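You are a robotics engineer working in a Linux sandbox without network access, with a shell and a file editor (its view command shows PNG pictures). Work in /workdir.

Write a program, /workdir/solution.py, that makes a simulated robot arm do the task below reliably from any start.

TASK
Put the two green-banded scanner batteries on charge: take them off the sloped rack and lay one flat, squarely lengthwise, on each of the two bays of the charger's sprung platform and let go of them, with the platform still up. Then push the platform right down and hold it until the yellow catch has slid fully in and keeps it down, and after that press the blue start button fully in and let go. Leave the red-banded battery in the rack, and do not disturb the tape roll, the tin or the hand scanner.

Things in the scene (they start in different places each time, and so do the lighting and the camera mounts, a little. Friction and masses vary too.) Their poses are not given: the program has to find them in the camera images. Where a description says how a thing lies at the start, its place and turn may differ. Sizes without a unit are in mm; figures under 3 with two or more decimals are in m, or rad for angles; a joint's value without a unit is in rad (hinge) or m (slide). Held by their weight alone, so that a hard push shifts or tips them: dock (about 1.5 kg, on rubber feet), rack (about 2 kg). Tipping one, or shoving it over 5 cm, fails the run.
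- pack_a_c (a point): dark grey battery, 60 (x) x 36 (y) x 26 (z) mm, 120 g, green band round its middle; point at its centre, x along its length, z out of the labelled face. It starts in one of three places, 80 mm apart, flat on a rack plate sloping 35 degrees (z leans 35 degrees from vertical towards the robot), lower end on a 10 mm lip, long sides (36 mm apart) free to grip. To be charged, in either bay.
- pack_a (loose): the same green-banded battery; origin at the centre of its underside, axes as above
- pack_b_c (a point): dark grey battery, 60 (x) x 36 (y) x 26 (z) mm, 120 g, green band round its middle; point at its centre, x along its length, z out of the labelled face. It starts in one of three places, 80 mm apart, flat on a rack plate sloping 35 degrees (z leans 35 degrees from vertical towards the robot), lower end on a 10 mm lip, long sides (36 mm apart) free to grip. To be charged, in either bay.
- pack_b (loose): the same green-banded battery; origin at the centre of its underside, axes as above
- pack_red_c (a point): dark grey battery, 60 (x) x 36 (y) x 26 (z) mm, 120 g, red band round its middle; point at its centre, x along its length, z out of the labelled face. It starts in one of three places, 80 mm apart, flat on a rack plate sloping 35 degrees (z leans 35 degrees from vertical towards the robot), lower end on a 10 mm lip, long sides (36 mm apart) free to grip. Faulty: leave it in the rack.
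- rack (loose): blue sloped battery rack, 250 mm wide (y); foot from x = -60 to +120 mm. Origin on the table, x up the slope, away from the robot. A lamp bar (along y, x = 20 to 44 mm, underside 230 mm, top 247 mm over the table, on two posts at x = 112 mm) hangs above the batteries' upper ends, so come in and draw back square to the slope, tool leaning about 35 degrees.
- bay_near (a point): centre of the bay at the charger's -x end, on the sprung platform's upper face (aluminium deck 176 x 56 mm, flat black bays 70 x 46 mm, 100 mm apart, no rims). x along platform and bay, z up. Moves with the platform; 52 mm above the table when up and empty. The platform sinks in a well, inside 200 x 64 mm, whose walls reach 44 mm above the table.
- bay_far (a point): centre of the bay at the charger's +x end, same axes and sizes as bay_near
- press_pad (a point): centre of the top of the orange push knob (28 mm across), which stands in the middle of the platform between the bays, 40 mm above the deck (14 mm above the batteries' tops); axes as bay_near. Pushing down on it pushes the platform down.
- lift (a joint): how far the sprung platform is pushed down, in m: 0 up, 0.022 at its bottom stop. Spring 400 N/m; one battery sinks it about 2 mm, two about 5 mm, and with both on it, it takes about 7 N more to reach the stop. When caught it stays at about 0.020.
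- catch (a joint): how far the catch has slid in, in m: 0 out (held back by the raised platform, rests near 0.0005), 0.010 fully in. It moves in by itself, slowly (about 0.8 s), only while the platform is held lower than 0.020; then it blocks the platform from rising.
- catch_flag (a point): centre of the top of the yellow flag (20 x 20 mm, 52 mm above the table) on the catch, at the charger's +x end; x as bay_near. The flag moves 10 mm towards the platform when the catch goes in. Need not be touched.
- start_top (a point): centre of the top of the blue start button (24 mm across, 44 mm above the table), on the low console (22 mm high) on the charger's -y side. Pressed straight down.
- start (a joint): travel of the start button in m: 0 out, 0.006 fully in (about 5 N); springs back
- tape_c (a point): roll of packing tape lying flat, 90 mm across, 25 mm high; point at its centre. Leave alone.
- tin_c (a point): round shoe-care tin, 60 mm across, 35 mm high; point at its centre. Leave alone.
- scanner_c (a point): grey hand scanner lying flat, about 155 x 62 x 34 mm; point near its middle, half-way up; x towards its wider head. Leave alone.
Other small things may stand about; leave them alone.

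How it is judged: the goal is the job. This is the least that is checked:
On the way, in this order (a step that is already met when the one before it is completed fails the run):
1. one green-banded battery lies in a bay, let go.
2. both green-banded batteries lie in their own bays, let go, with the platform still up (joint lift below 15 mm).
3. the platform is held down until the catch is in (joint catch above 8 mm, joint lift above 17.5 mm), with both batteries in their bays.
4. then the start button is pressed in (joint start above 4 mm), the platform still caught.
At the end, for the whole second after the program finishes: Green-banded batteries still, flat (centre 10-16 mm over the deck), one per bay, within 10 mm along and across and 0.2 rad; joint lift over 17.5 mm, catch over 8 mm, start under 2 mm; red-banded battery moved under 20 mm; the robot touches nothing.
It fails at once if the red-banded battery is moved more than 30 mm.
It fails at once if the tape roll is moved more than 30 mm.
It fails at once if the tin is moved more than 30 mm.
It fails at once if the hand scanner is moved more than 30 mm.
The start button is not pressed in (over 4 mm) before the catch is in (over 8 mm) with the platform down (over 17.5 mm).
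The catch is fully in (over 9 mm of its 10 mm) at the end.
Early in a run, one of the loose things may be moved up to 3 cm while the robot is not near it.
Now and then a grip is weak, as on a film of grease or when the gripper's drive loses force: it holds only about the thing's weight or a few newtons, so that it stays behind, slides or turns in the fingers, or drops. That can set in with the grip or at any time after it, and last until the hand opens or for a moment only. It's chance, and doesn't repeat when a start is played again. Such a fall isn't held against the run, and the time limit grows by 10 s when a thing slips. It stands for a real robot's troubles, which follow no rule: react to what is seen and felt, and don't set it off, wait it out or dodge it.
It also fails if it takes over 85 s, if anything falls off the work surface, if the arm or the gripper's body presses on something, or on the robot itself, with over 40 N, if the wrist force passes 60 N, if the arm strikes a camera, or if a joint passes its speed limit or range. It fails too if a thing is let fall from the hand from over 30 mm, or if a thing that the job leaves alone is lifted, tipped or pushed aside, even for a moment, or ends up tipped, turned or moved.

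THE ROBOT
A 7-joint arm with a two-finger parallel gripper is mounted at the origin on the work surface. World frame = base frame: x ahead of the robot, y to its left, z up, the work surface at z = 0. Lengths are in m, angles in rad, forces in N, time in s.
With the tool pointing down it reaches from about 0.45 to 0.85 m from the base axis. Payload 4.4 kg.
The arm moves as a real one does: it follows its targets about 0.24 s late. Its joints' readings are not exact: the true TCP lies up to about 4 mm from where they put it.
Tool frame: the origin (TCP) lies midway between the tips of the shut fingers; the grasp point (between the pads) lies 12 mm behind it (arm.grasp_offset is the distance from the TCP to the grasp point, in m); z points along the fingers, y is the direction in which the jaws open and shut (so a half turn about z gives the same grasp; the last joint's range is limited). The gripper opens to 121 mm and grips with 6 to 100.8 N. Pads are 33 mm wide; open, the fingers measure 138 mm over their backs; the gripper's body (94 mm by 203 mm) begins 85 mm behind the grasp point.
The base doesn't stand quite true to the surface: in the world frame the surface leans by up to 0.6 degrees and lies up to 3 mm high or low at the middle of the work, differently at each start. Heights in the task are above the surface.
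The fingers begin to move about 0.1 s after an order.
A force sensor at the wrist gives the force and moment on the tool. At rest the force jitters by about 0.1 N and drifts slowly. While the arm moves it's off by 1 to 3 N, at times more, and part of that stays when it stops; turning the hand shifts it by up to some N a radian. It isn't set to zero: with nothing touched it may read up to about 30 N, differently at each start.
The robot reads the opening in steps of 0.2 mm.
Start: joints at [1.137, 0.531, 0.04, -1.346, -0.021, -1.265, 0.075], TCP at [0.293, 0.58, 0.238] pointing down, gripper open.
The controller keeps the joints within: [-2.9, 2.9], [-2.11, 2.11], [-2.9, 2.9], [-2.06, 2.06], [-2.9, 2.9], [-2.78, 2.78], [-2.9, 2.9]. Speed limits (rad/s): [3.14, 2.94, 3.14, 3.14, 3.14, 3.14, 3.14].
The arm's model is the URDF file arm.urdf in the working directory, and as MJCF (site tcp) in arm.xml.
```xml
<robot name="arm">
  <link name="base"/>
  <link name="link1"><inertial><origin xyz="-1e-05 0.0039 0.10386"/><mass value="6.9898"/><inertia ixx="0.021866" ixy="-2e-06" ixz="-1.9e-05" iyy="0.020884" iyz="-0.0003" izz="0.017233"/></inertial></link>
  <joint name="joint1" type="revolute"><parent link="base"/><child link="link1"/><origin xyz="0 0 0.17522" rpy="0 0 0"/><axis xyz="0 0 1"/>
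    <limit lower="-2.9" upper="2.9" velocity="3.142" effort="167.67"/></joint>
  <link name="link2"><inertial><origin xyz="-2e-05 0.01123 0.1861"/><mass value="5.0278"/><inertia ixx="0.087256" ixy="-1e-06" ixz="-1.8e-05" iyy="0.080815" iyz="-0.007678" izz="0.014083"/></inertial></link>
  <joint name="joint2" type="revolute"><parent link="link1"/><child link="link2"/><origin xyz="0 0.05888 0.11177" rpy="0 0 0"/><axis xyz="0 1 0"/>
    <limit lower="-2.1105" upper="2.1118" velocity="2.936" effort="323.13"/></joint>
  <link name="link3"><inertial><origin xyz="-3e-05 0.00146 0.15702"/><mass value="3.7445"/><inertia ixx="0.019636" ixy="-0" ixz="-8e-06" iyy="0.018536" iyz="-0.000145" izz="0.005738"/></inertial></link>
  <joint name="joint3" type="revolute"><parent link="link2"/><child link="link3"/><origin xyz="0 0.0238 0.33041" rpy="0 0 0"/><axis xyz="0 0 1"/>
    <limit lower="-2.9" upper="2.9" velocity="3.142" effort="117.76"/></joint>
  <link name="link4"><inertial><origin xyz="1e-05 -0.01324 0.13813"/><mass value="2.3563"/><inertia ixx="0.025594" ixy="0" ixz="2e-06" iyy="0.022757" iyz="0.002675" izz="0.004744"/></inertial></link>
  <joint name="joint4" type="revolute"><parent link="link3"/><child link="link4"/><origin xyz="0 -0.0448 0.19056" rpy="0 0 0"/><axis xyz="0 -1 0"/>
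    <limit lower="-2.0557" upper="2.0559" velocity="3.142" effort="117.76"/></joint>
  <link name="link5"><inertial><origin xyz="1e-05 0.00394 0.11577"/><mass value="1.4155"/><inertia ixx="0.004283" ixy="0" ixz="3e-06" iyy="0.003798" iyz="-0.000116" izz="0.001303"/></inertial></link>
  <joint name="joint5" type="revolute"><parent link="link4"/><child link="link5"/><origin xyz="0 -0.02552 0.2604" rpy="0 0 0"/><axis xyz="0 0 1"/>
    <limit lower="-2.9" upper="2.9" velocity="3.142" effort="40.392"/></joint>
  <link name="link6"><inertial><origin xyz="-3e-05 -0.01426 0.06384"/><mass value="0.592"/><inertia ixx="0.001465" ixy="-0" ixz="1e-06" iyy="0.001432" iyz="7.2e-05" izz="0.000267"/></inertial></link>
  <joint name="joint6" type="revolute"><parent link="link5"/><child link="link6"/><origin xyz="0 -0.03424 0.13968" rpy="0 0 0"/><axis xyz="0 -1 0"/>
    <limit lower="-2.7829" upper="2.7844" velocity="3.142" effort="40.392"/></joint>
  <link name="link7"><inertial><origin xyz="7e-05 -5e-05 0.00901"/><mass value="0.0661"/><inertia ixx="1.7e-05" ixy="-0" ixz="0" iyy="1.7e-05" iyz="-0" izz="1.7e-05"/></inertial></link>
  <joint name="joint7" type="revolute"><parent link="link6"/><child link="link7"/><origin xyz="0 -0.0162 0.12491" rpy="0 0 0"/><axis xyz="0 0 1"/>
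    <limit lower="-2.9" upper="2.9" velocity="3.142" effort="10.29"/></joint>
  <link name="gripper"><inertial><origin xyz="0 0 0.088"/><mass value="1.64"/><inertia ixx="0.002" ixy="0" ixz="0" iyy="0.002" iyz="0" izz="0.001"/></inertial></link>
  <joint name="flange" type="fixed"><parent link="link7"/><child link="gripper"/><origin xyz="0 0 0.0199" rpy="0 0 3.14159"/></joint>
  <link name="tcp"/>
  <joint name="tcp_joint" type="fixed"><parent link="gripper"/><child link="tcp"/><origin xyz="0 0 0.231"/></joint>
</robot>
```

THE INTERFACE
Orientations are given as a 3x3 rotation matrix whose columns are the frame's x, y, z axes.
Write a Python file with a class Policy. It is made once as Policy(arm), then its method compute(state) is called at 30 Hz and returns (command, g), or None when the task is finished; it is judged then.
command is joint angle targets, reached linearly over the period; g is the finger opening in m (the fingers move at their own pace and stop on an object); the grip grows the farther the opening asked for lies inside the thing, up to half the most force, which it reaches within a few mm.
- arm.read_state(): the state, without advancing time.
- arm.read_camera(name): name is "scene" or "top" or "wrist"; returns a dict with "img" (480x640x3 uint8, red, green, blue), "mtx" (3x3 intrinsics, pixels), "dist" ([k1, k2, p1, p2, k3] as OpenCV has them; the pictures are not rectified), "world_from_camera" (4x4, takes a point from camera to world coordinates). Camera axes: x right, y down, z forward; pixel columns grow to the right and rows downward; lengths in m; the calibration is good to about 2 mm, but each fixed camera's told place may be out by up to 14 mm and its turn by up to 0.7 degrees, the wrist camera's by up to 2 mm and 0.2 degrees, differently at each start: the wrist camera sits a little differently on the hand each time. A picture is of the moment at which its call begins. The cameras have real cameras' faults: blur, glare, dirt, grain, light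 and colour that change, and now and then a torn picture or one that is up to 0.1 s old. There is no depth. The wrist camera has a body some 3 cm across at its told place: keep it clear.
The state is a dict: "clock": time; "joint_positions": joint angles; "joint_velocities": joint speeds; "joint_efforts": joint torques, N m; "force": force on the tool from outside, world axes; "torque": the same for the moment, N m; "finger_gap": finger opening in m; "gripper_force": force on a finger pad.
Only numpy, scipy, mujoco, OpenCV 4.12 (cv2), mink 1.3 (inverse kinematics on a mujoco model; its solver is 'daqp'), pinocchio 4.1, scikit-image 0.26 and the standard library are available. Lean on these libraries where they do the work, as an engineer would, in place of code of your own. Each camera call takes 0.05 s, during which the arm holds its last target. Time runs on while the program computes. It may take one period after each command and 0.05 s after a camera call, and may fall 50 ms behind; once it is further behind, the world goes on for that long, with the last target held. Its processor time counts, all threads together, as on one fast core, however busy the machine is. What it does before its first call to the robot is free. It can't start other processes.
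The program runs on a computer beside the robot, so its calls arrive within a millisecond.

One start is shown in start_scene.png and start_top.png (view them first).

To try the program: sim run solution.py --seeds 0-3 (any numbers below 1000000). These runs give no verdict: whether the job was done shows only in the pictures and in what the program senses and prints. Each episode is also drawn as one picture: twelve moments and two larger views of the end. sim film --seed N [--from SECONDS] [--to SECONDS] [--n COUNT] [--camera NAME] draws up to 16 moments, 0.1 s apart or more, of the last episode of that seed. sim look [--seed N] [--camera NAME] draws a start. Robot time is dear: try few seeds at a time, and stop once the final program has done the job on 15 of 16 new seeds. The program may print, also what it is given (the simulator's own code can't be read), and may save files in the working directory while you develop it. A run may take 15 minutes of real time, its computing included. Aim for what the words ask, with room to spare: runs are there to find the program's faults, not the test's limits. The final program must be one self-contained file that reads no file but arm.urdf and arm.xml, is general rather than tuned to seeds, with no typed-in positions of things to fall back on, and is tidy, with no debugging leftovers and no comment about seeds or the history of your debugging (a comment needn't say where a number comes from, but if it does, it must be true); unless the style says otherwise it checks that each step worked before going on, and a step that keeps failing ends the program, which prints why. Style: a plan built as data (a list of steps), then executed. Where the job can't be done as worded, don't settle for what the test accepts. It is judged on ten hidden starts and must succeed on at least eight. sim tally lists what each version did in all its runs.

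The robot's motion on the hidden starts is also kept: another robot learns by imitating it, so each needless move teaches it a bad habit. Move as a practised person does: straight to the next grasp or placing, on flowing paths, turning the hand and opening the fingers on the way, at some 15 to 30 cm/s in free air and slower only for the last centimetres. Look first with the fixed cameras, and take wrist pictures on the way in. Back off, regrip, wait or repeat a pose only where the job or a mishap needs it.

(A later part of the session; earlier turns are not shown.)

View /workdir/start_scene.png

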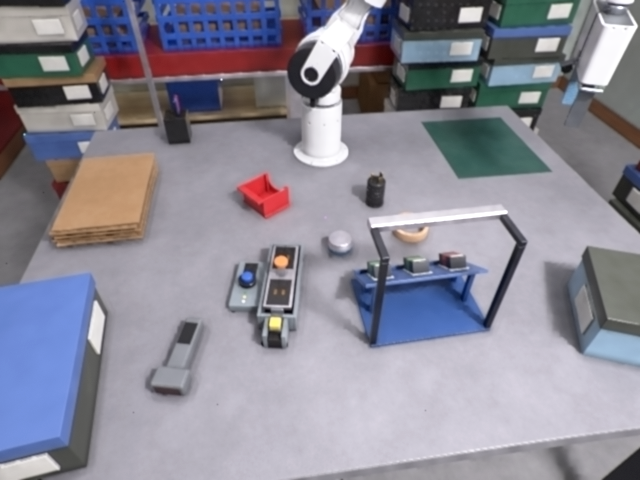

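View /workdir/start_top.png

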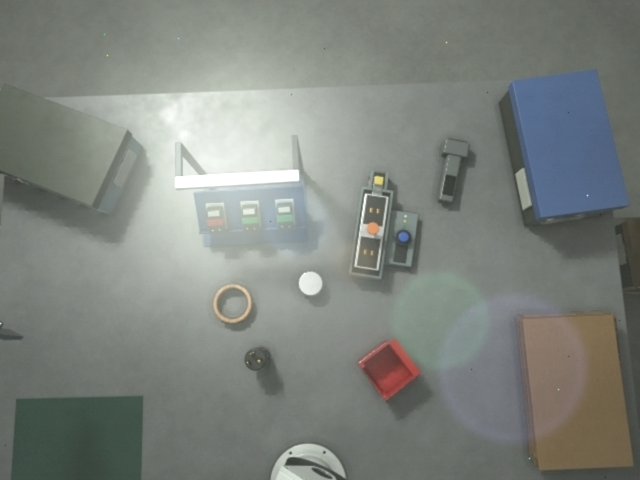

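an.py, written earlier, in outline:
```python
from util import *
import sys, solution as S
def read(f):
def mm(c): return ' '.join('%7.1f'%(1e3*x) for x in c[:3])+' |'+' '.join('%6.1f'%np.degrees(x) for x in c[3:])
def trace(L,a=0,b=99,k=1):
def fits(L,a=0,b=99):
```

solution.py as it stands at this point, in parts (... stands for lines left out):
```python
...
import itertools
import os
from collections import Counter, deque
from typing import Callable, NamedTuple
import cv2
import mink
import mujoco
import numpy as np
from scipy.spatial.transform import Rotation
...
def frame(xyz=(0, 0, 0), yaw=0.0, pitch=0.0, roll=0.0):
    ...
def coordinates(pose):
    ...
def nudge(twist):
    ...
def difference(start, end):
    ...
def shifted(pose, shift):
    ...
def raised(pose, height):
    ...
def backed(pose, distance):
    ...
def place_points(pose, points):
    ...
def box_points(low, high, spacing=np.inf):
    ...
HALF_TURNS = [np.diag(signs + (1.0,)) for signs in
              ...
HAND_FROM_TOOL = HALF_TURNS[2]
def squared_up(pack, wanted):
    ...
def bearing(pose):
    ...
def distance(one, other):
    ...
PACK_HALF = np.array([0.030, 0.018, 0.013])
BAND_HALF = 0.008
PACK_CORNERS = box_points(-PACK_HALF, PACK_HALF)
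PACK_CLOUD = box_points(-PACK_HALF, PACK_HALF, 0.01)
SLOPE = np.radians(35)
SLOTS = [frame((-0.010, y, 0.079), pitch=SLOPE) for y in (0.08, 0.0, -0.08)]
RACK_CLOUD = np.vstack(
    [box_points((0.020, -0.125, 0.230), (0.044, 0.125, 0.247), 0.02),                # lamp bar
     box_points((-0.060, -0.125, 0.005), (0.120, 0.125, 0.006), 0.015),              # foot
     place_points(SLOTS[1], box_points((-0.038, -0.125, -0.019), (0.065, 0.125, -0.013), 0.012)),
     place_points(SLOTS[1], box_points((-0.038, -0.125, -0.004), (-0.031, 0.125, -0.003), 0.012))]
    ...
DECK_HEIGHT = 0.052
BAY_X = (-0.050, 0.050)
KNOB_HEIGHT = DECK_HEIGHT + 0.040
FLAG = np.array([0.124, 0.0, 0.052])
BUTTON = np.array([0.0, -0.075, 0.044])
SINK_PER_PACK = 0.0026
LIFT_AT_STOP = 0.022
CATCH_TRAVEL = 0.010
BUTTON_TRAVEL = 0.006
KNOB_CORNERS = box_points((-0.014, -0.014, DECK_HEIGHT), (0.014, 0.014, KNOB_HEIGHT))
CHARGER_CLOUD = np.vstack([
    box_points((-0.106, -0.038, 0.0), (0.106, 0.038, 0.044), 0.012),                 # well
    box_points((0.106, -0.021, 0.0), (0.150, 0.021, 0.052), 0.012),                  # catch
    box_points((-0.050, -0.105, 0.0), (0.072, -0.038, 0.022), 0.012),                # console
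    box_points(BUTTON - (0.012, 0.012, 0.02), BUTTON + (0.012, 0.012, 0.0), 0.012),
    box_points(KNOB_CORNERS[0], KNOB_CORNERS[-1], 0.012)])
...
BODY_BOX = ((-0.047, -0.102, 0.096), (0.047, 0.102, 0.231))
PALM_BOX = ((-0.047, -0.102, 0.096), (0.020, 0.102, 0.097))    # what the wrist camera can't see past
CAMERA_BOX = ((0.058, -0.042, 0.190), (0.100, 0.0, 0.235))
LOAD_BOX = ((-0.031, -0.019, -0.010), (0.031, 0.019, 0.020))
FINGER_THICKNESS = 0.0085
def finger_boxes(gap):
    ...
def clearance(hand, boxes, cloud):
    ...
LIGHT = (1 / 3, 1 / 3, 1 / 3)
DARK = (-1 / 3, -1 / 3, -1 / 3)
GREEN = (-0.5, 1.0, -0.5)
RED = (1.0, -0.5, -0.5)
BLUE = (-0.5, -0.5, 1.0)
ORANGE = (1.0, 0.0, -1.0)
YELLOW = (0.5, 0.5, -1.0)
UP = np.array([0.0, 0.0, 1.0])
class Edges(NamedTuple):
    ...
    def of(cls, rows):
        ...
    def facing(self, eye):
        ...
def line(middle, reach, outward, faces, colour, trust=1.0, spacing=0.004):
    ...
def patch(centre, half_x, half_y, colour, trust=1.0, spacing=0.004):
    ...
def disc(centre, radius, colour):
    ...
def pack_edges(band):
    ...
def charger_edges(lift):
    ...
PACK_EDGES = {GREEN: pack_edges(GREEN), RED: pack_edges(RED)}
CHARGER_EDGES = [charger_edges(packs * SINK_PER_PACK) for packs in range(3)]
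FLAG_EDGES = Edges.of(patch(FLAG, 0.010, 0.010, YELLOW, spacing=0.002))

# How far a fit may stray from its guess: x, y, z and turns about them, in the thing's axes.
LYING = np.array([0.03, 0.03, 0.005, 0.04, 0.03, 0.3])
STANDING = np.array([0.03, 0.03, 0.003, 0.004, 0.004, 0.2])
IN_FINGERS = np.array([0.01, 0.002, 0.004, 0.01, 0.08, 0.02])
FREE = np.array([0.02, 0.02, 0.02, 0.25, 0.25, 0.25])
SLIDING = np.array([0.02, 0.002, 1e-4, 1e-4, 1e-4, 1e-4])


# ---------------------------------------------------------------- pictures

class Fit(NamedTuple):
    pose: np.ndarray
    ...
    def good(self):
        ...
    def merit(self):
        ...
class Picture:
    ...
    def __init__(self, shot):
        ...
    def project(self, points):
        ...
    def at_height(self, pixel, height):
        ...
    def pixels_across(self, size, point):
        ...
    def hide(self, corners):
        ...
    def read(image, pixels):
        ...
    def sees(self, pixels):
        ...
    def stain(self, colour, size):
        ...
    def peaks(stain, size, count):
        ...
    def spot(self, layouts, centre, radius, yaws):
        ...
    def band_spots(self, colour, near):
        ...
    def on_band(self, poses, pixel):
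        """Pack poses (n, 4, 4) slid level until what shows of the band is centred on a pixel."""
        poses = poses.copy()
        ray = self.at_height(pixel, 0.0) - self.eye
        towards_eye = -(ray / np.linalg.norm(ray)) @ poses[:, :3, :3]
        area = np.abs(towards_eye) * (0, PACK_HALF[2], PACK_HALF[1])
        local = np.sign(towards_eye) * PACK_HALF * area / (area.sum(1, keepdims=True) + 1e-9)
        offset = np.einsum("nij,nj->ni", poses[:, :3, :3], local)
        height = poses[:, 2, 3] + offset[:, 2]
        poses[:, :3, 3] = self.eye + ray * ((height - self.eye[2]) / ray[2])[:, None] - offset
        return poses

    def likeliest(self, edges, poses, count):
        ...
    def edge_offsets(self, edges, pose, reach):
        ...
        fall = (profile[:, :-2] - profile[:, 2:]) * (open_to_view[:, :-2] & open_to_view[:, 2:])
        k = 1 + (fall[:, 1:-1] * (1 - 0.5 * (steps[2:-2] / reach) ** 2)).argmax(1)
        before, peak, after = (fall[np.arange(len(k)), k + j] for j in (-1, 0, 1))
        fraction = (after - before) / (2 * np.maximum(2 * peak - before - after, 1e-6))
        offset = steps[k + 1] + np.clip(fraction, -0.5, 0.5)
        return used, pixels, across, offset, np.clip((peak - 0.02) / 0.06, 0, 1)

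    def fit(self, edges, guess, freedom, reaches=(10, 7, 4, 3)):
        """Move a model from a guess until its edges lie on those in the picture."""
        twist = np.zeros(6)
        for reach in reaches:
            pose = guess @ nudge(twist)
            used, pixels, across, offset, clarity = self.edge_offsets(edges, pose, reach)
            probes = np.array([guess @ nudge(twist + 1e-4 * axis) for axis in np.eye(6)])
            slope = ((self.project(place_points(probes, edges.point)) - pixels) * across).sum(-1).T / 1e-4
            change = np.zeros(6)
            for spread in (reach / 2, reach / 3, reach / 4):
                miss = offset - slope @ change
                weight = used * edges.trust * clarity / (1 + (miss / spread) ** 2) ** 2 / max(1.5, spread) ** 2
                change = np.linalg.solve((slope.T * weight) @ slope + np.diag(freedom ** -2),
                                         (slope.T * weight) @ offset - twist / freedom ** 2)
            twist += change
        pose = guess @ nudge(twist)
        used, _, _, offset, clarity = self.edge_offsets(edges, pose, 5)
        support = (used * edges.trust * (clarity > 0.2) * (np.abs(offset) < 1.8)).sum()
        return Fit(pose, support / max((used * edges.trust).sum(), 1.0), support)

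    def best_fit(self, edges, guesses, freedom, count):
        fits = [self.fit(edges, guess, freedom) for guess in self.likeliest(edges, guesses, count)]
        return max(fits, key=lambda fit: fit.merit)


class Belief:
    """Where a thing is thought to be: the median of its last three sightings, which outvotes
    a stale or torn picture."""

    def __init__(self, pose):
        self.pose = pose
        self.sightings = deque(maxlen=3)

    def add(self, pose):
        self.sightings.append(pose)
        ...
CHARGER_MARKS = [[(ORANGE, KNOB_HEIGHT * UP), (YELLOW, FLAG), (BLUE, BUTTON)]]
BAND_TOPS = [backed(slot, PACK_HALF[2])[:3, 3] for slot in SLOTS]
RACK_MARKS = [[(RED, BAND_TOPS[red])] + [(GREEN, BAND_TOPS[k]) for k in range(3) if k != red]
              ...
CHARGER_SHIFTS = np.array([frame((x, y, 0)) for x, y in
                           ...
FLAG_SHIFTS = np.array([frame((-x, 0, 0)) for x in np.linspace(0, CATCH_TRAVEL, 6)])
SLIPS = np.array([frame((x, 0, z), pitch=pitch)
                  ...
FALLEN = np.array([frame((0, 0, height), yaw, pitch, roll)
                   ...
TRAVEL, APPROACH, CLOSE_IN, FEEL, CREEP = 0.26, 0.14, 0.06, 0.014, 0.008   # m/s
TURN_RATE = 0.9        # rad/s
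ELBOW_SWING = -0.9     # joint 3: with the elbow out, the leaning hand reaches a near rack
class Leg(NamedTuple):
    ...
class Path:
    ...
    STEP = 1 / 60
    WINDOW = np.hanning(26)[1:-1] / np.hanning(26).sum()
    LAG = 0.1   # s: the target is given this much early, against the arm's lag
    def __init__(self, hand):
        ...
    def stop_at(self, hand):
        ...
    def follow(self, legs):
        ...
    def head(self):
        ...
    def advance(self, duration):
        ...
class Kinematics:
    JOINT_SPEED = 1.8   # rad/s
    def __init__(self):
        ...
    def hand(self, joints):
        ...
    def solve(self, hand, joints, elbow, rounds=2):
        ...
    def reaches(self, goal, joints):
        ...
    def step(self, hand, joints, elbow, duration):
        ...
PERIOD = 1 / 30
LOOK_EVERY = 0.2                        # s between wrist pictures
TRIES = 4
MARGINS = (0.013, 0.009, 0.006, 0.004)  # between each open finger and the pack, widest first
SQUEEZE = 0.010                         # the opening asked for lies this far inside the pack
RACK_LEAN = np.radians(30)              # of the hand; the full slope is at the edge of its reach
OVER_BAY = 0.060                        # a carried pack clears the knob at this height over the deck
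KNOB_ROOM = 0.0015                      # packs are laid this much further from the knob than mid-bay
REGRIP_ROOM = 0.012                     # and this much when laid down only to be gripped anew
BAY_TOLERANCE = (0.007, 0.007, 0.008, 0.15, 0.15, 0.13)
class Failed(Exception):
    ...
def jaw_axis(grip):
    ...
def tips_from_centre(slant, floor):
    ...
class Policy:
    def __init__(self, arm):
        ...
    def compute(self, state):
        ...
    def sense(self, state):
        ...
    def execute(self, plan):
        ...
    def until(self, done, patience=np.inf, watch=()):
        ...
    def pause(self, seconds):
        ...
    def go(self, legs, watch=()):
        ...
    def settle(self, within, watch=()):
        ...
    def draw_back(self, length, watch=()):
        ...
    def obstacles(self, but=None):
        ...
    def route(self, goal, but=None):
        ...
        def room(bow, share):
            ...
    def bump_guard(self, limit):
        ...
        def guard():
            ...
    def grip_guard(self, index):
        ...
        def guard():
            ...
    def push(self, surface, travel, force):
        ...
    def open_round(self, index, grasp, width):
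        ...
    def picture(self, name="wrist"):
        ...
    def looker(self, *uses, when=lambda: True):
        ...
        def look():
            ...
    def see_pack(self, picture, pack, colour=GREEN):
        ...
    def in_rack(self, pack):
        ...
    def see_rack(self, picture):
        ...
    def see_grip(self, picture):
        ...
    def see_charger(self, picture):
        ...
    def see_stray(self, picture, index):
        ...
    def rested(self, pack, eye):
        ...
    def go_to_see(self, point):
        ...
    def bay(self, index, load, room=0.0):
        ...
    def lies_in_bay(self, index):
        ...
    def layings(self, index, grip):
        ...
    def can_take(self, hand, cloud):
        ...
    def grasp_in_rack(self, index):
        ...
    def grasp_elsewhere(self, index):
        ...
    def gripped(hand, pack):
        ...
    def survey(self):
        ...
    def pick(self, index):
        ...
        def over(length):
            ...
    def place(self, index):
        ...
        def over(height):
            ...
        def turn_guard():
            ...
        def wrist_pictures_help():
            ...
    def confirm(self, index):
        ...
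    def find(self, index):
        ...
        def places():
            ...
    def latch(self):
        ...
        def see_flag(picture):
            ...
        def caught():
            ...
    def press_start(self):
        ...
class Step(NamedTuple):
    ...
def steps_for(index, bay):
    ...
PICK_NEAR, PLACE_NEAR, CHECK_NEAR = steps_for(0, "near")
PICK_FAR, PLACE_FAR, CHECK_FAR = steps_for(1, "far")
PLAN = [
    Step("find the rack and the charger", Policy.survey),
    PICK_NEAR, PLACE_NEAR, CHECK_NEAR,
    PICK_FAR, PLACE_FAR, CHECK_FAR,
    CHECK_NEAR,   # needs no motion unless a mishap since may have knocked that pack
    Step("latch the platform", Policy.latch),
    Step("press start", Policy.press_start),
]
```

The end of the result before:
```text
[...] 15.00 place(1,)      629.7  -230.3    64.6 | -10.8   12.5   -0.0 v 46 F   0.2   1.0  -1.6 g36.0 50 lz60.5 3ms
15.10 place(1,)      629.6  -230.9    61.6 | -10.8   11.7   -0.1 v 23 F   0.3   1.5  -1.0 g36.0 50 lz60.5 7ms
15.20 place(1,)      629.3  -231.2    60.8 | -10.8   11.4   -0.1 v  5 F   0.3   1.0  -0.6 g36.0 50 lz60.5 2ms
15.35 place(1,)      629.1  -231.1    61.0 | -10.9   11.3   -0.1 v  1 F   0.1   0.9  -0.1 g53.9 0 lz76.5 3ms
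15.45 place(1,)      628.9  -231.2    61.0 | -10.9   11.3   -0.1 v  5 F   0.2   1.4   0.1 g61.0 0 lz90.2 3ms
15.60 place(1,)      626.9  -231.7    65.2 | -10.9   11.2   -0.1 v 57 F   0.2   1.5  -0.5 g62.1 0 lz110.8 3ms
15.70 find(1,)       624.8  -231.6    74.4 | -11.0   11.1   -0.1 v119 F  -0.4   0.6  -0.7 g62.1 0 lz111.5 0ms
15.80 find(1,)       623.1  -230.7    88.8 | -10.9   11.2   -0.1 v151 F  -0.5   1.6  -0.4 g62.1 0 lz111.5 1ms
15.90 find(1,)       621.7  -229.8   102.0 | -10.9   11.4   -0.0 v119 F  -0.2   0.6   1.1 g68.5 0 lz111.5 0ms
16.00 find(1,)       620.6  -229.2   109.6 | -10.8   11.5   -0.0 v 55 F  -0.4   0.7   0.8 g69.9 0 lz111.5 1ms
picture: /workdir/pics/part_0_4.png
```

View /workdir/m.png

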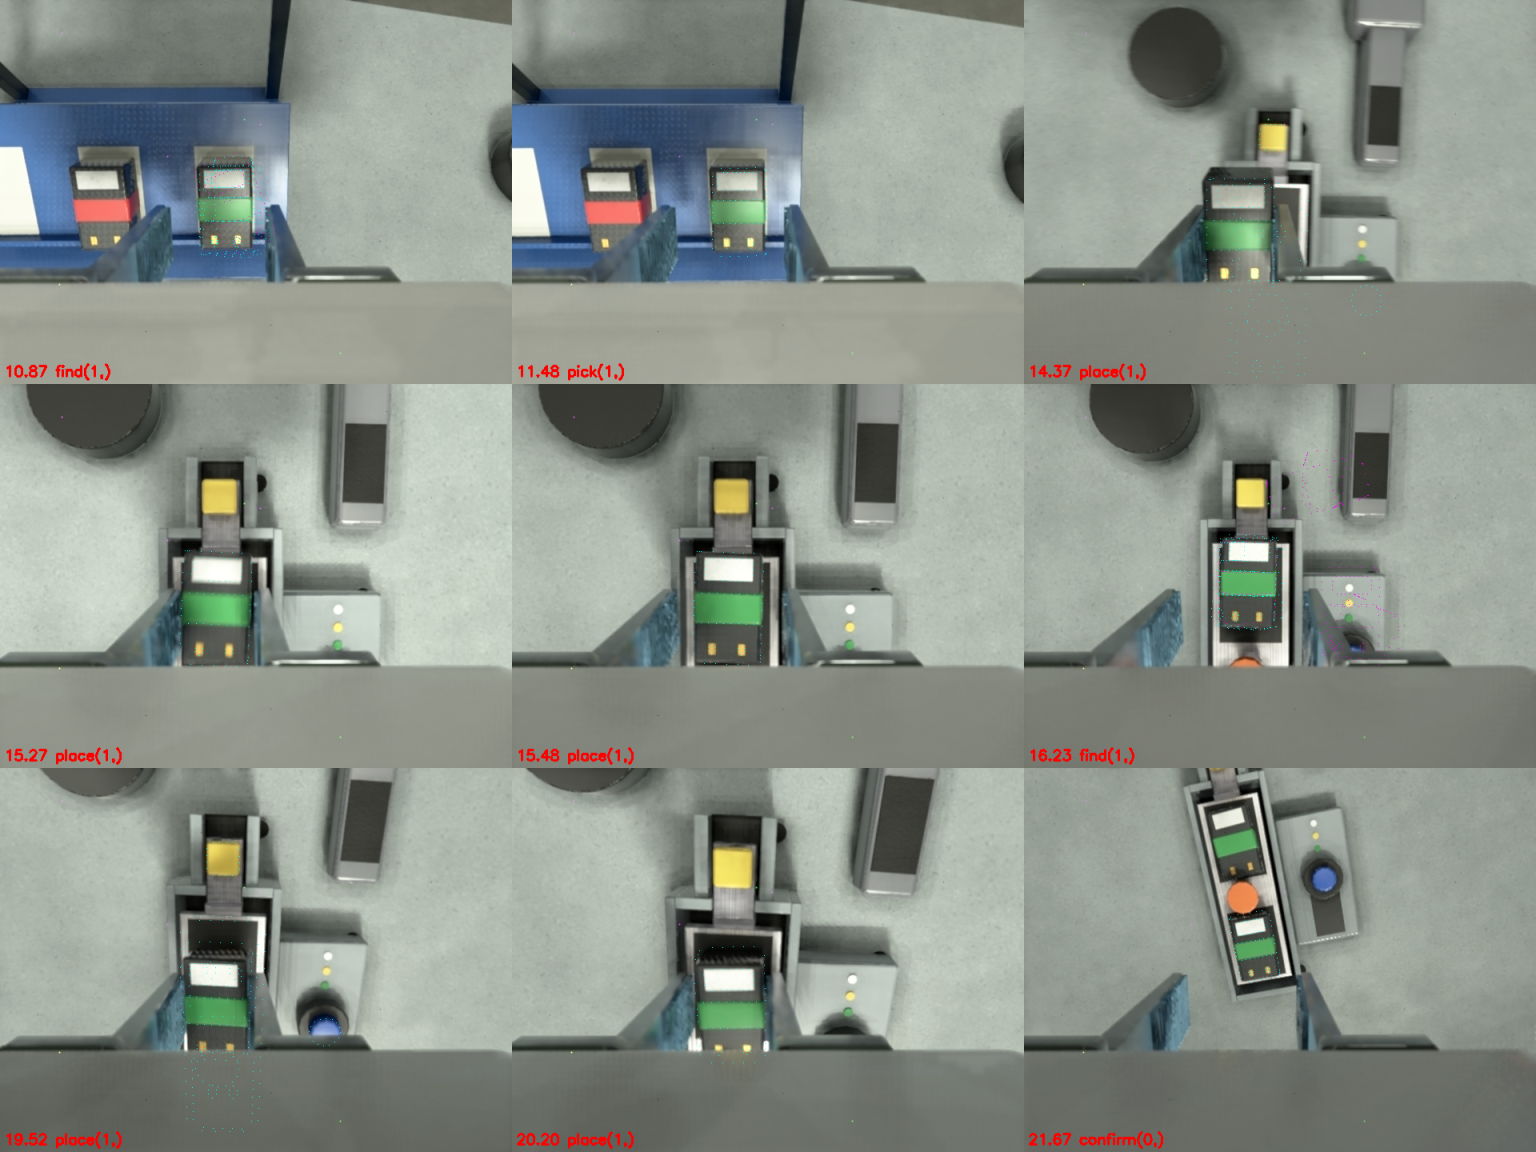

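```bash
cd /workdir; python -c "
from an import *
import glob
L=read('data/rb_7276.pkl');fits(L,0,9)
for f in glob.glob('data/rb_*'):
  L=read(f);print(f)
  for st in ('pick(0,)','pick(1,)'):
    r=[r for r in L if r['cur']==st and r['grip'] is not None][0]
    print('  ',st,mm(S.coordinates(r['packs'][int(st[5])])),' grip',mm(S.coordinates(r['grip'])))
    r=[r for r in L if r['cur']==st.replace('pick','place') and r['grip'] is not None][-1]
    print('    at release',mm(S.coordinates(r['grip'])),'charger',mm(S.coordinates(r['charger'])))
  for st in ('latch()','press_start()'):
    R=[r for r in L if r['cur']==st];k=np.argmax([r['st']['force'][2] for r in R]);print('   ',st,'stop above expected %.1f'%(1e3*(R[k]['hand'][2]-R[k]['charger'][2,3]-(.07 if st[0]=='l' else .038))),'F %.1f'%(R[k]['st']['force'][2]-R[0]['st']['force'][2]))
L=read('data/rb_7276.pkl')
P=[p for r in L for p in r['pics']]
g=lambda t:min(P,key=lambda p:abs(p['st']['clock']-t))['img']
save('m.png',np.hstack([cv2.resize(g(t)[150:370,190:370],None,fx=2.5,fy=2.5,interpolation=cv2.INTER_CUBIC) for t in (9.0,10.87,5.5,14.37)]))
"
```

View /workdir/m.png

```text
 0.00 survey()     top
 1.42 pick(0,)     G    667.9   247.5    78.8 |  13.7   34.8   -3.1 0.86  58  40ms
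 1.63 pick(0,)     R    682.5   169.4    79.5 |  11.7   35.4   -2.4 0.79  34  78ms
 1.63 pick(0,)     G    667.3   245.7    77.9 |  11.8   35.1   -1.7 0.61  38  78ms
 1.82 pick(0,)     R    681.5   165.8    81.6 |  16.0   34.7   -4.9 0.54  39 BAD 58ms
 1.82 pick(0,)     G    668.5   234.2    79.6 |  14.2   34.9   -3.1 0.36  22 BAD 58ms
 2.03 pick(0,)     R    680.5   167.0    80.4 |  13.7   35.4   -3.3 0.62  38  63ms
 2.03 pick(0,)     G    664.1   247.6    80.6 |  14.2   34.8   -3.1 0.64  40  63ms
 2.03 pick(0,)     G    695.0    91.7    83.7 |  12.2   34.6   -2.6 0.90  55  63ms
 2.22 pick(0,)     R    679.3   168.2    80.7 |  13.1   35.5   -3.2 0.78  49  74ms
 2.22 pick(0,)     G    663.6   247.1    79.3 |  12.3   35.2   -1.8 0.86  54  74ms
 2.22 pick(0,)     G    694.1    91.6    84.4 |  11.7   34.9   -2.4 0.87  63  74ms
 5.03 place(0,)    Gh    -3.8     0.1     2.5 |   0.1    4.0   -0.0 1.00  40  132ms
 5.03 place(0,)    C    542.4  -201.0    -0.0 | -11.8    0.0   -0.0 0.35   9 BAD 132ms
 5.03 place(0,)    C    583.2  -209.4     0.2 | -11.9   -0.0    0.0 0.50  17 BAD 132ms
 5.03 place(0,)    C    580.9  -222.1     0.3 | -10.6   -0.0   -0.0 0.60  13 BAD 132ms
 5.22 place(0,)    Gh    -4.1     0.1     1.5 |   0.2    4.0   -0.0 1.00  40  89ms
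 5.22 place(0,)    C    548.1  -203.0    -0.2 | -11.8    0.0    0.0 0.13  13 BAD 89ms
 5.22 place(0,)    C    579.8  -220.6     1.0 | -11.9   -0.0   -0.0 0.62  49  89ms
 5.22 place(0,)    C    579.6  -221.7     0.9 | -12.6   -0.0   -0.0 0.70  54  89ms
 5.43 place(0,)    Gh    -4.2     0.1     1.1 |   0.2    4.3   -0.0 1.00  40  31ms
 5.43 place(0,)    C    578.4  -220.4     2.0 | -11.1   -0.0   -0.0 0.66  67  31ms
 5.62 place(0,)    Gh    -4.3     0.1     1.1 |   0.2    4.3   -0.0 1.00  40  47ms
 5.62 place(0,)    C    577.5  -219.9     3.1 | -11.1   -0.1   -0.1 0.70  70  47ms
 5.83 place(0,)    Gh    -4.2     0.1     1.1 |   0.3    4.6   -0.0 0.98  39  42ms
 5.83 place(0,)    C    576.5  -219.8     2.5 | -11.1   -0.0   -0.1 0.75  63  42ms
 6.02 place(0,)    Gh    -4.3     0.1     0.9 |   0.3    4.5   -0.0 0.93  37  54ms
 6.02 place(0,)    C    576.2  -219.2     2.7 | -11.1   -0.1   -0.1 0.96  72  54ms
 6.23 place(0,)    Gh    -4.4     0.1     0.8 |   0.3    4.5   -0.0 0.96  38  48ms
 6.23 place(0,)    C    576.2  -219.1     3.1 | -11.0   -0.1   -0.1 0.96  67  48ms
 6.78 place(0,)    Gh    -2.4     0.5     3.1 |   0.6    5.1    0.0 0.89  40  41ms
 6.97 place(0,)    Gh    -2.3     0.5     3.0 |   0.7    5.5    0.2 0.89  43  45ms
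 7.92 pick(1,)     wrist
 8.13 pick(1,)     G    686.9    85.1    86.1 |  14.0   34.5   -3.9 0.62  23  56ms
 8.32 pick(1,)     R    681.2   144.3    82.2 |  14.7   35.3   -4.1 0.21   7 BAD 56ms
 8.32 pick(1,)     G    687.7    90.0    85.2 |  10.5   34.7   -0.7 0.64  46  56ms
 8.53 pick(1,)     R    673.8   168.9    79.8 |  10.9   35.6   -0.7 0.80  49  65ms
 8.53 pick(1,)     G    687.7    92.7    86.2 |  10.8   34.6   -0.7 0.53  33 BAD 65ms
 8.72 pick(1,)     R    674.9   166.7    82.1 |  12.1   35.7   -1.4 0.84  60  56ms
 8.72 pick(1,)     G    689.7    89.2    85.4 |  11.9   34.5   -0.9 0.82  51  56ms
data/rb_123.pkl
   pick(0,)   636.3   191.8    80.6 |  22.0   35.2   -1.3  grip    -1.0     0.0     5.1 |  -0.0    4.9   -0.0
    at release    -4.0     0.8    -1.2 |  -0.1    4.1   -0.1 charger   486.7   -65.5    -0.3 |   9.1   -0.0   -0.1
   pick(1,)   662.7   115.9    81.8 |  22.2   33.7   -1.7  grip    -0.9     0.0     5.3 |  -0.0    5.0   -0.0
    at release    -3.1     0.7    -1.4 |  -0.0    3.5   -0.1 charger   486.8   -67.8     1.9 |   9.3   -0.0   -0.1
    latch() stop above expected -1.0 F 28.7
    press_start() stop above expected -0.9 F 11.9
data/rb_2924.pkl
   pick(0,)   608.6   149.7    80.4 |   9.8   34.5   -0.1  grip    -0.9     0.0     5.2 |   0.0    4.9   -0.0
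    at release    -4.5     0.3     0.3 |   1.0    3.0   -0.0 charger   552.5  -240.9    -1.1 |   3.3    0.0   -0.0
   pick(1,)   620.4    72.0    78.1 |  10.8   34.9    0.0  grip    -0.9     0.0     5.2 |  -0.0    5.0    0.0
    at release    -1.9     0.5     1.7 |   0.2    4.9   -0.0 charger   552.8  -242.8    -1.0 |   3.4    0.0   -0.0
    latch() stop above expected -0.4 F 20.1
    press_start() stop above expected -0.6 F 9.3
data/rb_1733.pkl
   pick(0,)   514.7   321.9    81.2 |  27.3   34.5   -2.1  grip    -0.8     0.0     5.2 |   0.0    5.0    0.0
    at release    -2.8     0.6     4.7 |   0.3    4.8   -0.0 charger   507.3   -94.7     2.2 |  -6.8    0.0   -0.0
   pick(1,)   545.2   249.1    87.6 |  26.9   34.6   -0.3  grip    -0.8     0.0     5.3 |  -0.0    5.0   -0.0
    at release    -3.4     0.8    -2.5 |   0.1    3.5   -0.0 charger   507.0   -96.4     1.9 |  -6.8    0.0   -0.0
    latch() stop above expected 0.2 F 25.3
    press_start() stop above expected -0.6 F 13.6
data/rb_1427.pkl
   pick(0,)   630.1   233.2    82.1 |   0.9   34.7   -3.0  grip    -0.7     0.0     5.2 |   0.0    5.0   -0.0
    at release    -3.2     0.0     2.2 |  -0.1    4.6   -0.0 charger   506.9  -153.2    -2.7 |  -5.1   -0.1   -0.0
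   pick(1,)   627.6    73.1    83.9 |   2.4   34.3   -1.4  grip    -0.8     0.0     5.4 |   0.0    5.0   -0.0
    at release    -2.8    -0.2    -0.3 |  -0.5    4.3    0.0 charger   506.6  -154.6    -2.2 |  -5.1   -0.1   -0.0
    latch() stop above expected 1.6 F 24.1
    press_start() stop above expected 0.9 F 13.9
data/rb_3246.pkl
   pick(0,)   610.5   243.2    82.8 |  17.4   34.9   -0.7  grip    -0.8     0.0     5.2 |  -0.0    5.0   -0.0
    at release    -3.7    -0.3     2.4 |   0.1    4.5    0.0 charger   513.7  -147.2     2.9 |  -2.7   -0.1   -0.1
   pick(1,)   650.7    88.7    88.1 |  17.4   34.1   -0.0  grip    -0.9     0.0     5.4 |  -0.0    5.0    0.0
    at release    -2.4    -0.1    -1.3 |  -0.2    5.0    0.0 charger   513.8  -149.2     3.7 |  -2.8   -0.1   -0.1
    latch() stop above expected -0.1 F 23.2
    press_start() stop above expected -0.2 F 10.2
data/rb_7276.pkl
   pick(0,)   664.5   247.4    80.0 |  12.3   35.1   -2.0  grip    -0.9     0.0     5.2 |  -0.0    5.0    0.0
    at release    -4.3     0.1     0.9 |   0.3    4.5   -0.0 charger   576.2  -219.2     2.7 | -11.1   -0.1   -0.1
   pick(1,)   687.8    89.2    85.2 |  11.9   34.6   -1.4  grip    -0.8     0.0     5.4 |   0.0    5.0    0.0
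    at release     1.8    -0.0     5.4 |  -2.4    5.9   -0.0 charger   575.5  -221.4     2.6 | -10.8   -0.1   -0.1
    latch() stop above expected 1.7 F 20.5
    press_start() stop above expected 1.9 F 10.9
```

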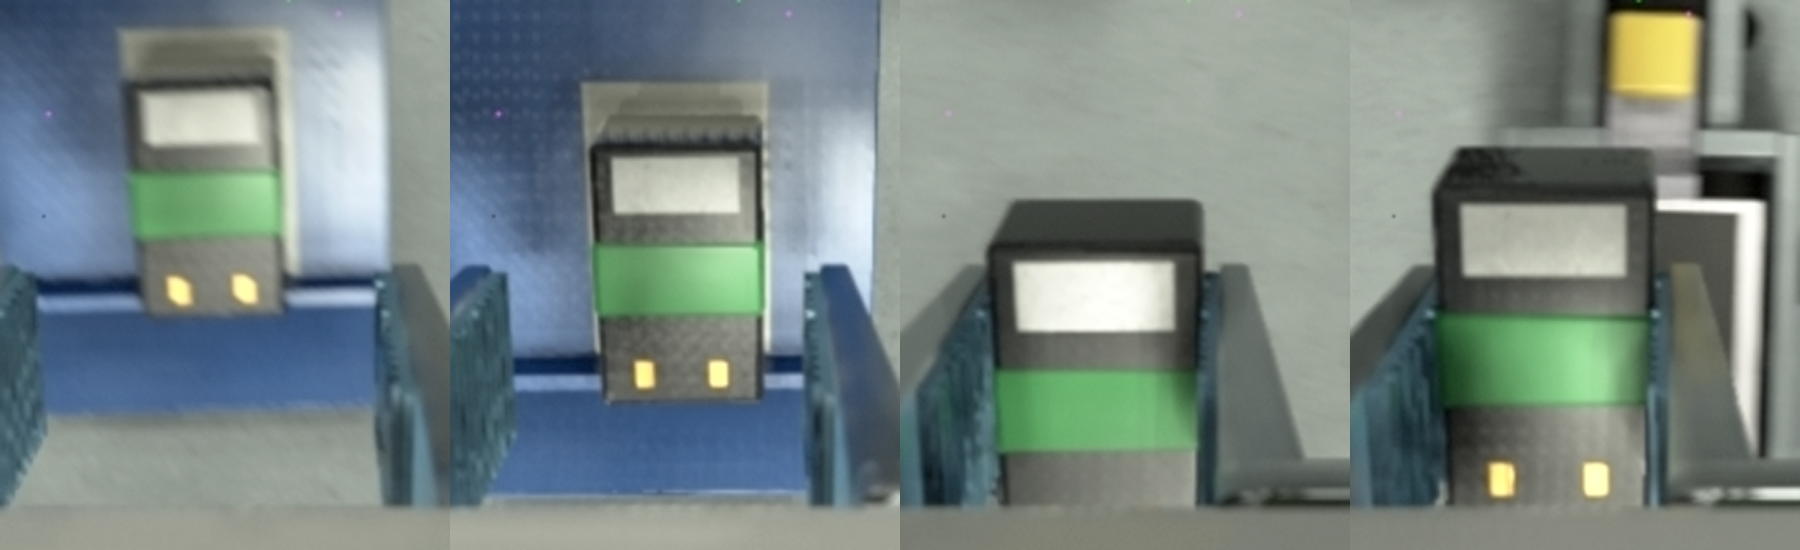

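```bash
cd /workdir; python - <<'E'
s=open('solution.py').read()
def rep(a,b):
    global s
    assert s.count(a)==1,(s.count(a),a); s=s.replace(a,b)
a=s.index("    def fit(self, edges"); b=s.index("    def best_fit(")
s=s[:a]+'''    def fit(self, edges, guess, freedom, reaches=(10, 7, 4, 3)):
        """Move a model from a guess until its edges lie on those in the picture.

        Blur and glare make bright markings look bigger, and so nearer. That swelling, which
        depends on an edge's direction, is fitted along with the pose.
        """
        stiffness = np.r_[freedom, SWELLING] ** -2
        bright = np.sign(edges.colour.sum(1) + 1e-6) * BR(edges)
        unknowns = np.zeros(len(stiffness))
        for reach in reaches:
            twist = unknowns[:6]
            used, pixels, across, offset, clarity = self.edge_offsets(edges, guess @ nudge(twist), reach)
            probes = np.array([guess @ nudge(twist + 1e-4 * axis) for axis in np.eye(6)])
            moves = ((self.project(place_points(probes, edges.point)) - pixels) * across).sum(-1) / 1e-4
            u, v = across.T
            swells = np.c_[np.ones_like(u), u * u - v * v, 2 * u * v] * bright[:, None]
            slope = np.c_[moves.T, swells]
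            found = offset + twist @ moves
            for spread in (reach / 2, reach / 3, reach / 4):
                miss = found - slope @ unknowns
                weight = used * edges.trust * clarity / (1 + (miss / spread) ** 2) ** 2 / max(NOISE, spread) ** 2
                unknowns = np.linalg.solve((slope.T * weight) @ slope + np.diag(stiffness),
                                           (slope.T * weight) @ found)
        pose = guess @ nudge(unknowns[:6])
        used, _, _, offset, clarity = self.edge_offsets(edges, pose, 5)
        hit = (clarity > 0.2) & (np.abs(offset - swells @ unknowns[6:]) < 1.8)
        support = (used * edges.trust * hit).sum()
        return Fit(pose, support / max((used * edges.trust).sum(), 1.0), support)

'''+s[b:]
rep("SLIDING = np","SWELLING = np.array([1.0, 0.7, 0.7])\nNOISE=1.5\nBR=lambda e:1\nSLIDING = np")
open('sol2.py','w').write(s)
E
cat > ev.py <<'E'
from an import *
import glob, sol2 as S
DS=[]
for f in sorted(glob.glob('data/rb_*'))+['data/ra_240.pkl']:
    L=read(f);P=[p for r in L for p in r['pics'] if p['cam']=='wrist']
    obs=[]
    for p in P:
        if p['step'].startswith('pick') and p['st']['clock']<10:
            for k,T,sh,su,g in p['fits']:
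                if g: obs.append((p,k,T))
    groups=[]
    for o in obs:
        for g in groups:
            if S.distance(g[0][2],o[2])<.035: g.append(o);break
        else: groups.append([o])
    for g in groups:
        if len(g)<4: continue
        O=np.array([p['world_from_camera'][:3,3] for p,_,_ in g]);X=np.array([S.backed(T,.013)[:3,3] for _,_,T in g]);V=X-O;V/=np.linalg.norm(V,axis=1)[:,None]
        w=np.ones(len(g))
        for it in range(10):
            Pm=np.eye(3)-V[:,:,None]*V[:,None];x=np.linalg.solve((Pm*w[:,None,None]).sum(0),np.einsum('n,nij,nj->i',w,Pm,O));r=np.linalg.norm(np.einsum('nij,nj->ni',Pm,x-O),axis=1);w=1/(1+(r/.002)**2)**2
        T=S.frame(x,np.median([S.coordinates(o[2])[3] for o in g]),S.SLOPE);T=S.backed(T,-.013)
        if __name__=='__main__':print(f,g[0][1],len(g),mm(S.coordinates(T)),'res',(r*1e3).round(0),'cz %.1f'%(L[-1]['charger'][2,3]*1e3))
        for (p,k,T0),rr in zip(g,r):
            if rr<.004: DS.append((p,k,T,T0))
def pic(p,gam=1):
    P=S.Picture(p);H=fk(p['st']['joint_positions'])@S.HAND_FROM_TOOL
    if gam!=1:
        P.rgb=cv2.GaussianBlur((cv2.medianBlur(p['img'],3).astype(np.float32)/255)**gam*255,(0,0),.8);P.brightness=float(P.rgb[::8,::8].mean())
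    for b in S.PALM_BOX,*S.finger_boxes(p['st']['finger_gap']):P.hide(S.place_points(H,S.box_points(*b)))
    return P
if __name__=='__main__':
 for gam in (1,2):
  PP=[pic(d[0],gam) for d in DS]
  for name,sw,br in [('none',1e-3,lambda e:1),('all',1,lambda e:1),('bright',1,lambda e:(np.abs(e.colour[:,0])!=.5)*(np.abs(e.colour[:,1])!=.5))]:
    S.SWELLING=np.array([1,.7,.7])*sw;S.BR=br;E=[];Q=[]
    for P,(p,k,T,T0) in zip(PP,DS):
        g=T.copy();g[:3,3]=T0[:3,3]
        r=P.fit(S.PACK_EDGES[S.GREEN if k=='G' else S.RED],g,np.array([.03,.03,.05,.04,.03,.3]))
        E.append(S.difference(T,r.pose)[2]*1e3);Q.append(r.share)
    print(gam,name,np.percentile(E,[5,25,50,75,95]).round(1),np.percentile(Q,[5,50]).round(2))
E
OMP_NUM_THREADS=1 python ev.py
```

```text
data/rb_123.pkl R 7   608.2   267.7    74.4 |  21.8   35.0   -0.0 res [4. 3. 1. 1. 1. 3. 3.] cz 1.9
data/rb_123.pkl G 5   636.3   192.6    82.8 |  22.0   35.0    0.0 res [3. 1. 0. 1. 2.] cz 1.9
data/rb_123.pkl G 7   663.3   117.1    80.3 |  22.2   35.0   -0.0 res [4. 2. 1. 1. 1. 1. 0.] cz 1.9
data/rb_1427.pkl G 5   631.3   233.6    81.6 |   1.4   35.0    0.0 res [2. 1. 0. 1. 2.] cz -2.2
data/rb_1427.pkl R 7   631.2   154.3    82.9 |   1.7   35.0   -0.0 res [2. 1. 0. 1. 5. 4. 4.] cz -2.2
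data/rb_1427.pkl G 5   627.4    72.8    83.5 |   1.1   35.0    0.0 res [5. 5. 1. 0. 0.] cz -2.2
data/rb_1733.pkl G 5   515.7   322.6    81.7 |  27.6   35.0    0.0 res [2. 1. 0. 1. 3.] cz 1.9
data/rb_1733.pkl G 8   545.6   249.4    86.4 |  26.7   35.0   -0.0 res [7. 5. 4. 3. 2. 1. 0. 0.] cz 1.9
data/rb_1733.pkl R 8   580.2   178.6    87.9 |  27.0   35.0   -0.0 res [5. 3. 3. 2. 1. 1. 0. 1.] cz 1.9
data/rb_2924.pkl R 7   594.2   229.5    82.1 |  10.8   35.0    0.0 res [2. 1. 0. 1. 5. 5. 5.] cz -1.0
data/rb_2924.pkl G 5   609.7   150.2    80.8 |   9.8   35.0    0.0 res [2. 1. 0. 1. 2.] cz -1.0
data/rb_2924.pkl G 7   619.5    71.3    81.7 |  10.8   35.0    0.0 res [5. 4. 3. 1. 1. 0. 0.] cz -1.0
data/rb_3246.pkl G 5   611.3   243.7    83.3 |  17.4   35.0    0.0 res [3. 2. 0. 1. 2.] cz 3.7
data/rb_3246.pkl R 7   628.5   165.1    83.9 |  17.0   35.0    0.0 res [7. 5. 4. 0. 0. 0. 1.] cz 3.7
data/rb_3246.pkl G 5   651.7    89.1    85.8 |  17.4   35.0    0.0 res [5. 5. 0. 0. 0.] cz 3.7
data/rb_7276.pkl G 4   662.9   248.0    85.2 |  13.0   35.0    0.0 res [3. 1. 0. 1.] cz 2.6
data/rb_7276.pkl R 5   678.6   169.0    83.4 |  12.1   35.0   -0.0 res [3. 1. 0. 6. 5.] cz 2.6
data/rb_7276.pkl G 5   689.8    89.9    83.2 |  11.9   35.0    0.0 res [6. 5. 3. 2. 1.] cz 2.6
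data/ra_240.pkl G 6   600.7   281.8    83.5 |  10.4   35.0   -0.0 res [3. 2. 1. 0. 1. 1.] cz -0.6
data/ra_240.pkl R 9   622.9   124.1    83.1 |   9.8   35.0    0.0 res [3. 3. 3. 3. 2. 1. 1. 1. 1.] cz -0.6
data/ra_240.pkl G 4   610.1   201.5    83.7 |   9.6   35.0    0.0 res [1. 1. 0. 1.] cz -0.6
1 none [-6.7 -3.5 -1.   1.9  7.5] [0.68 0.81]
1 all [-7.7 -5.  -3.4 -1.1  3.1] [0.81 0.91]
1 bright [-6.1 -4.  -2.  -0.3  5.1] [0.82 0.91]
2 none [-9.  -6.3 -4.3 -2.3  2.3] [0.8 0.9]
2 all [-9.1 -6.2 -4.4 -2.1  2.8] [0.83 0.91]
2 bright [-9.1 -6.6 -4.7 -2.6  0.6] [0.84 0.9 ]
```

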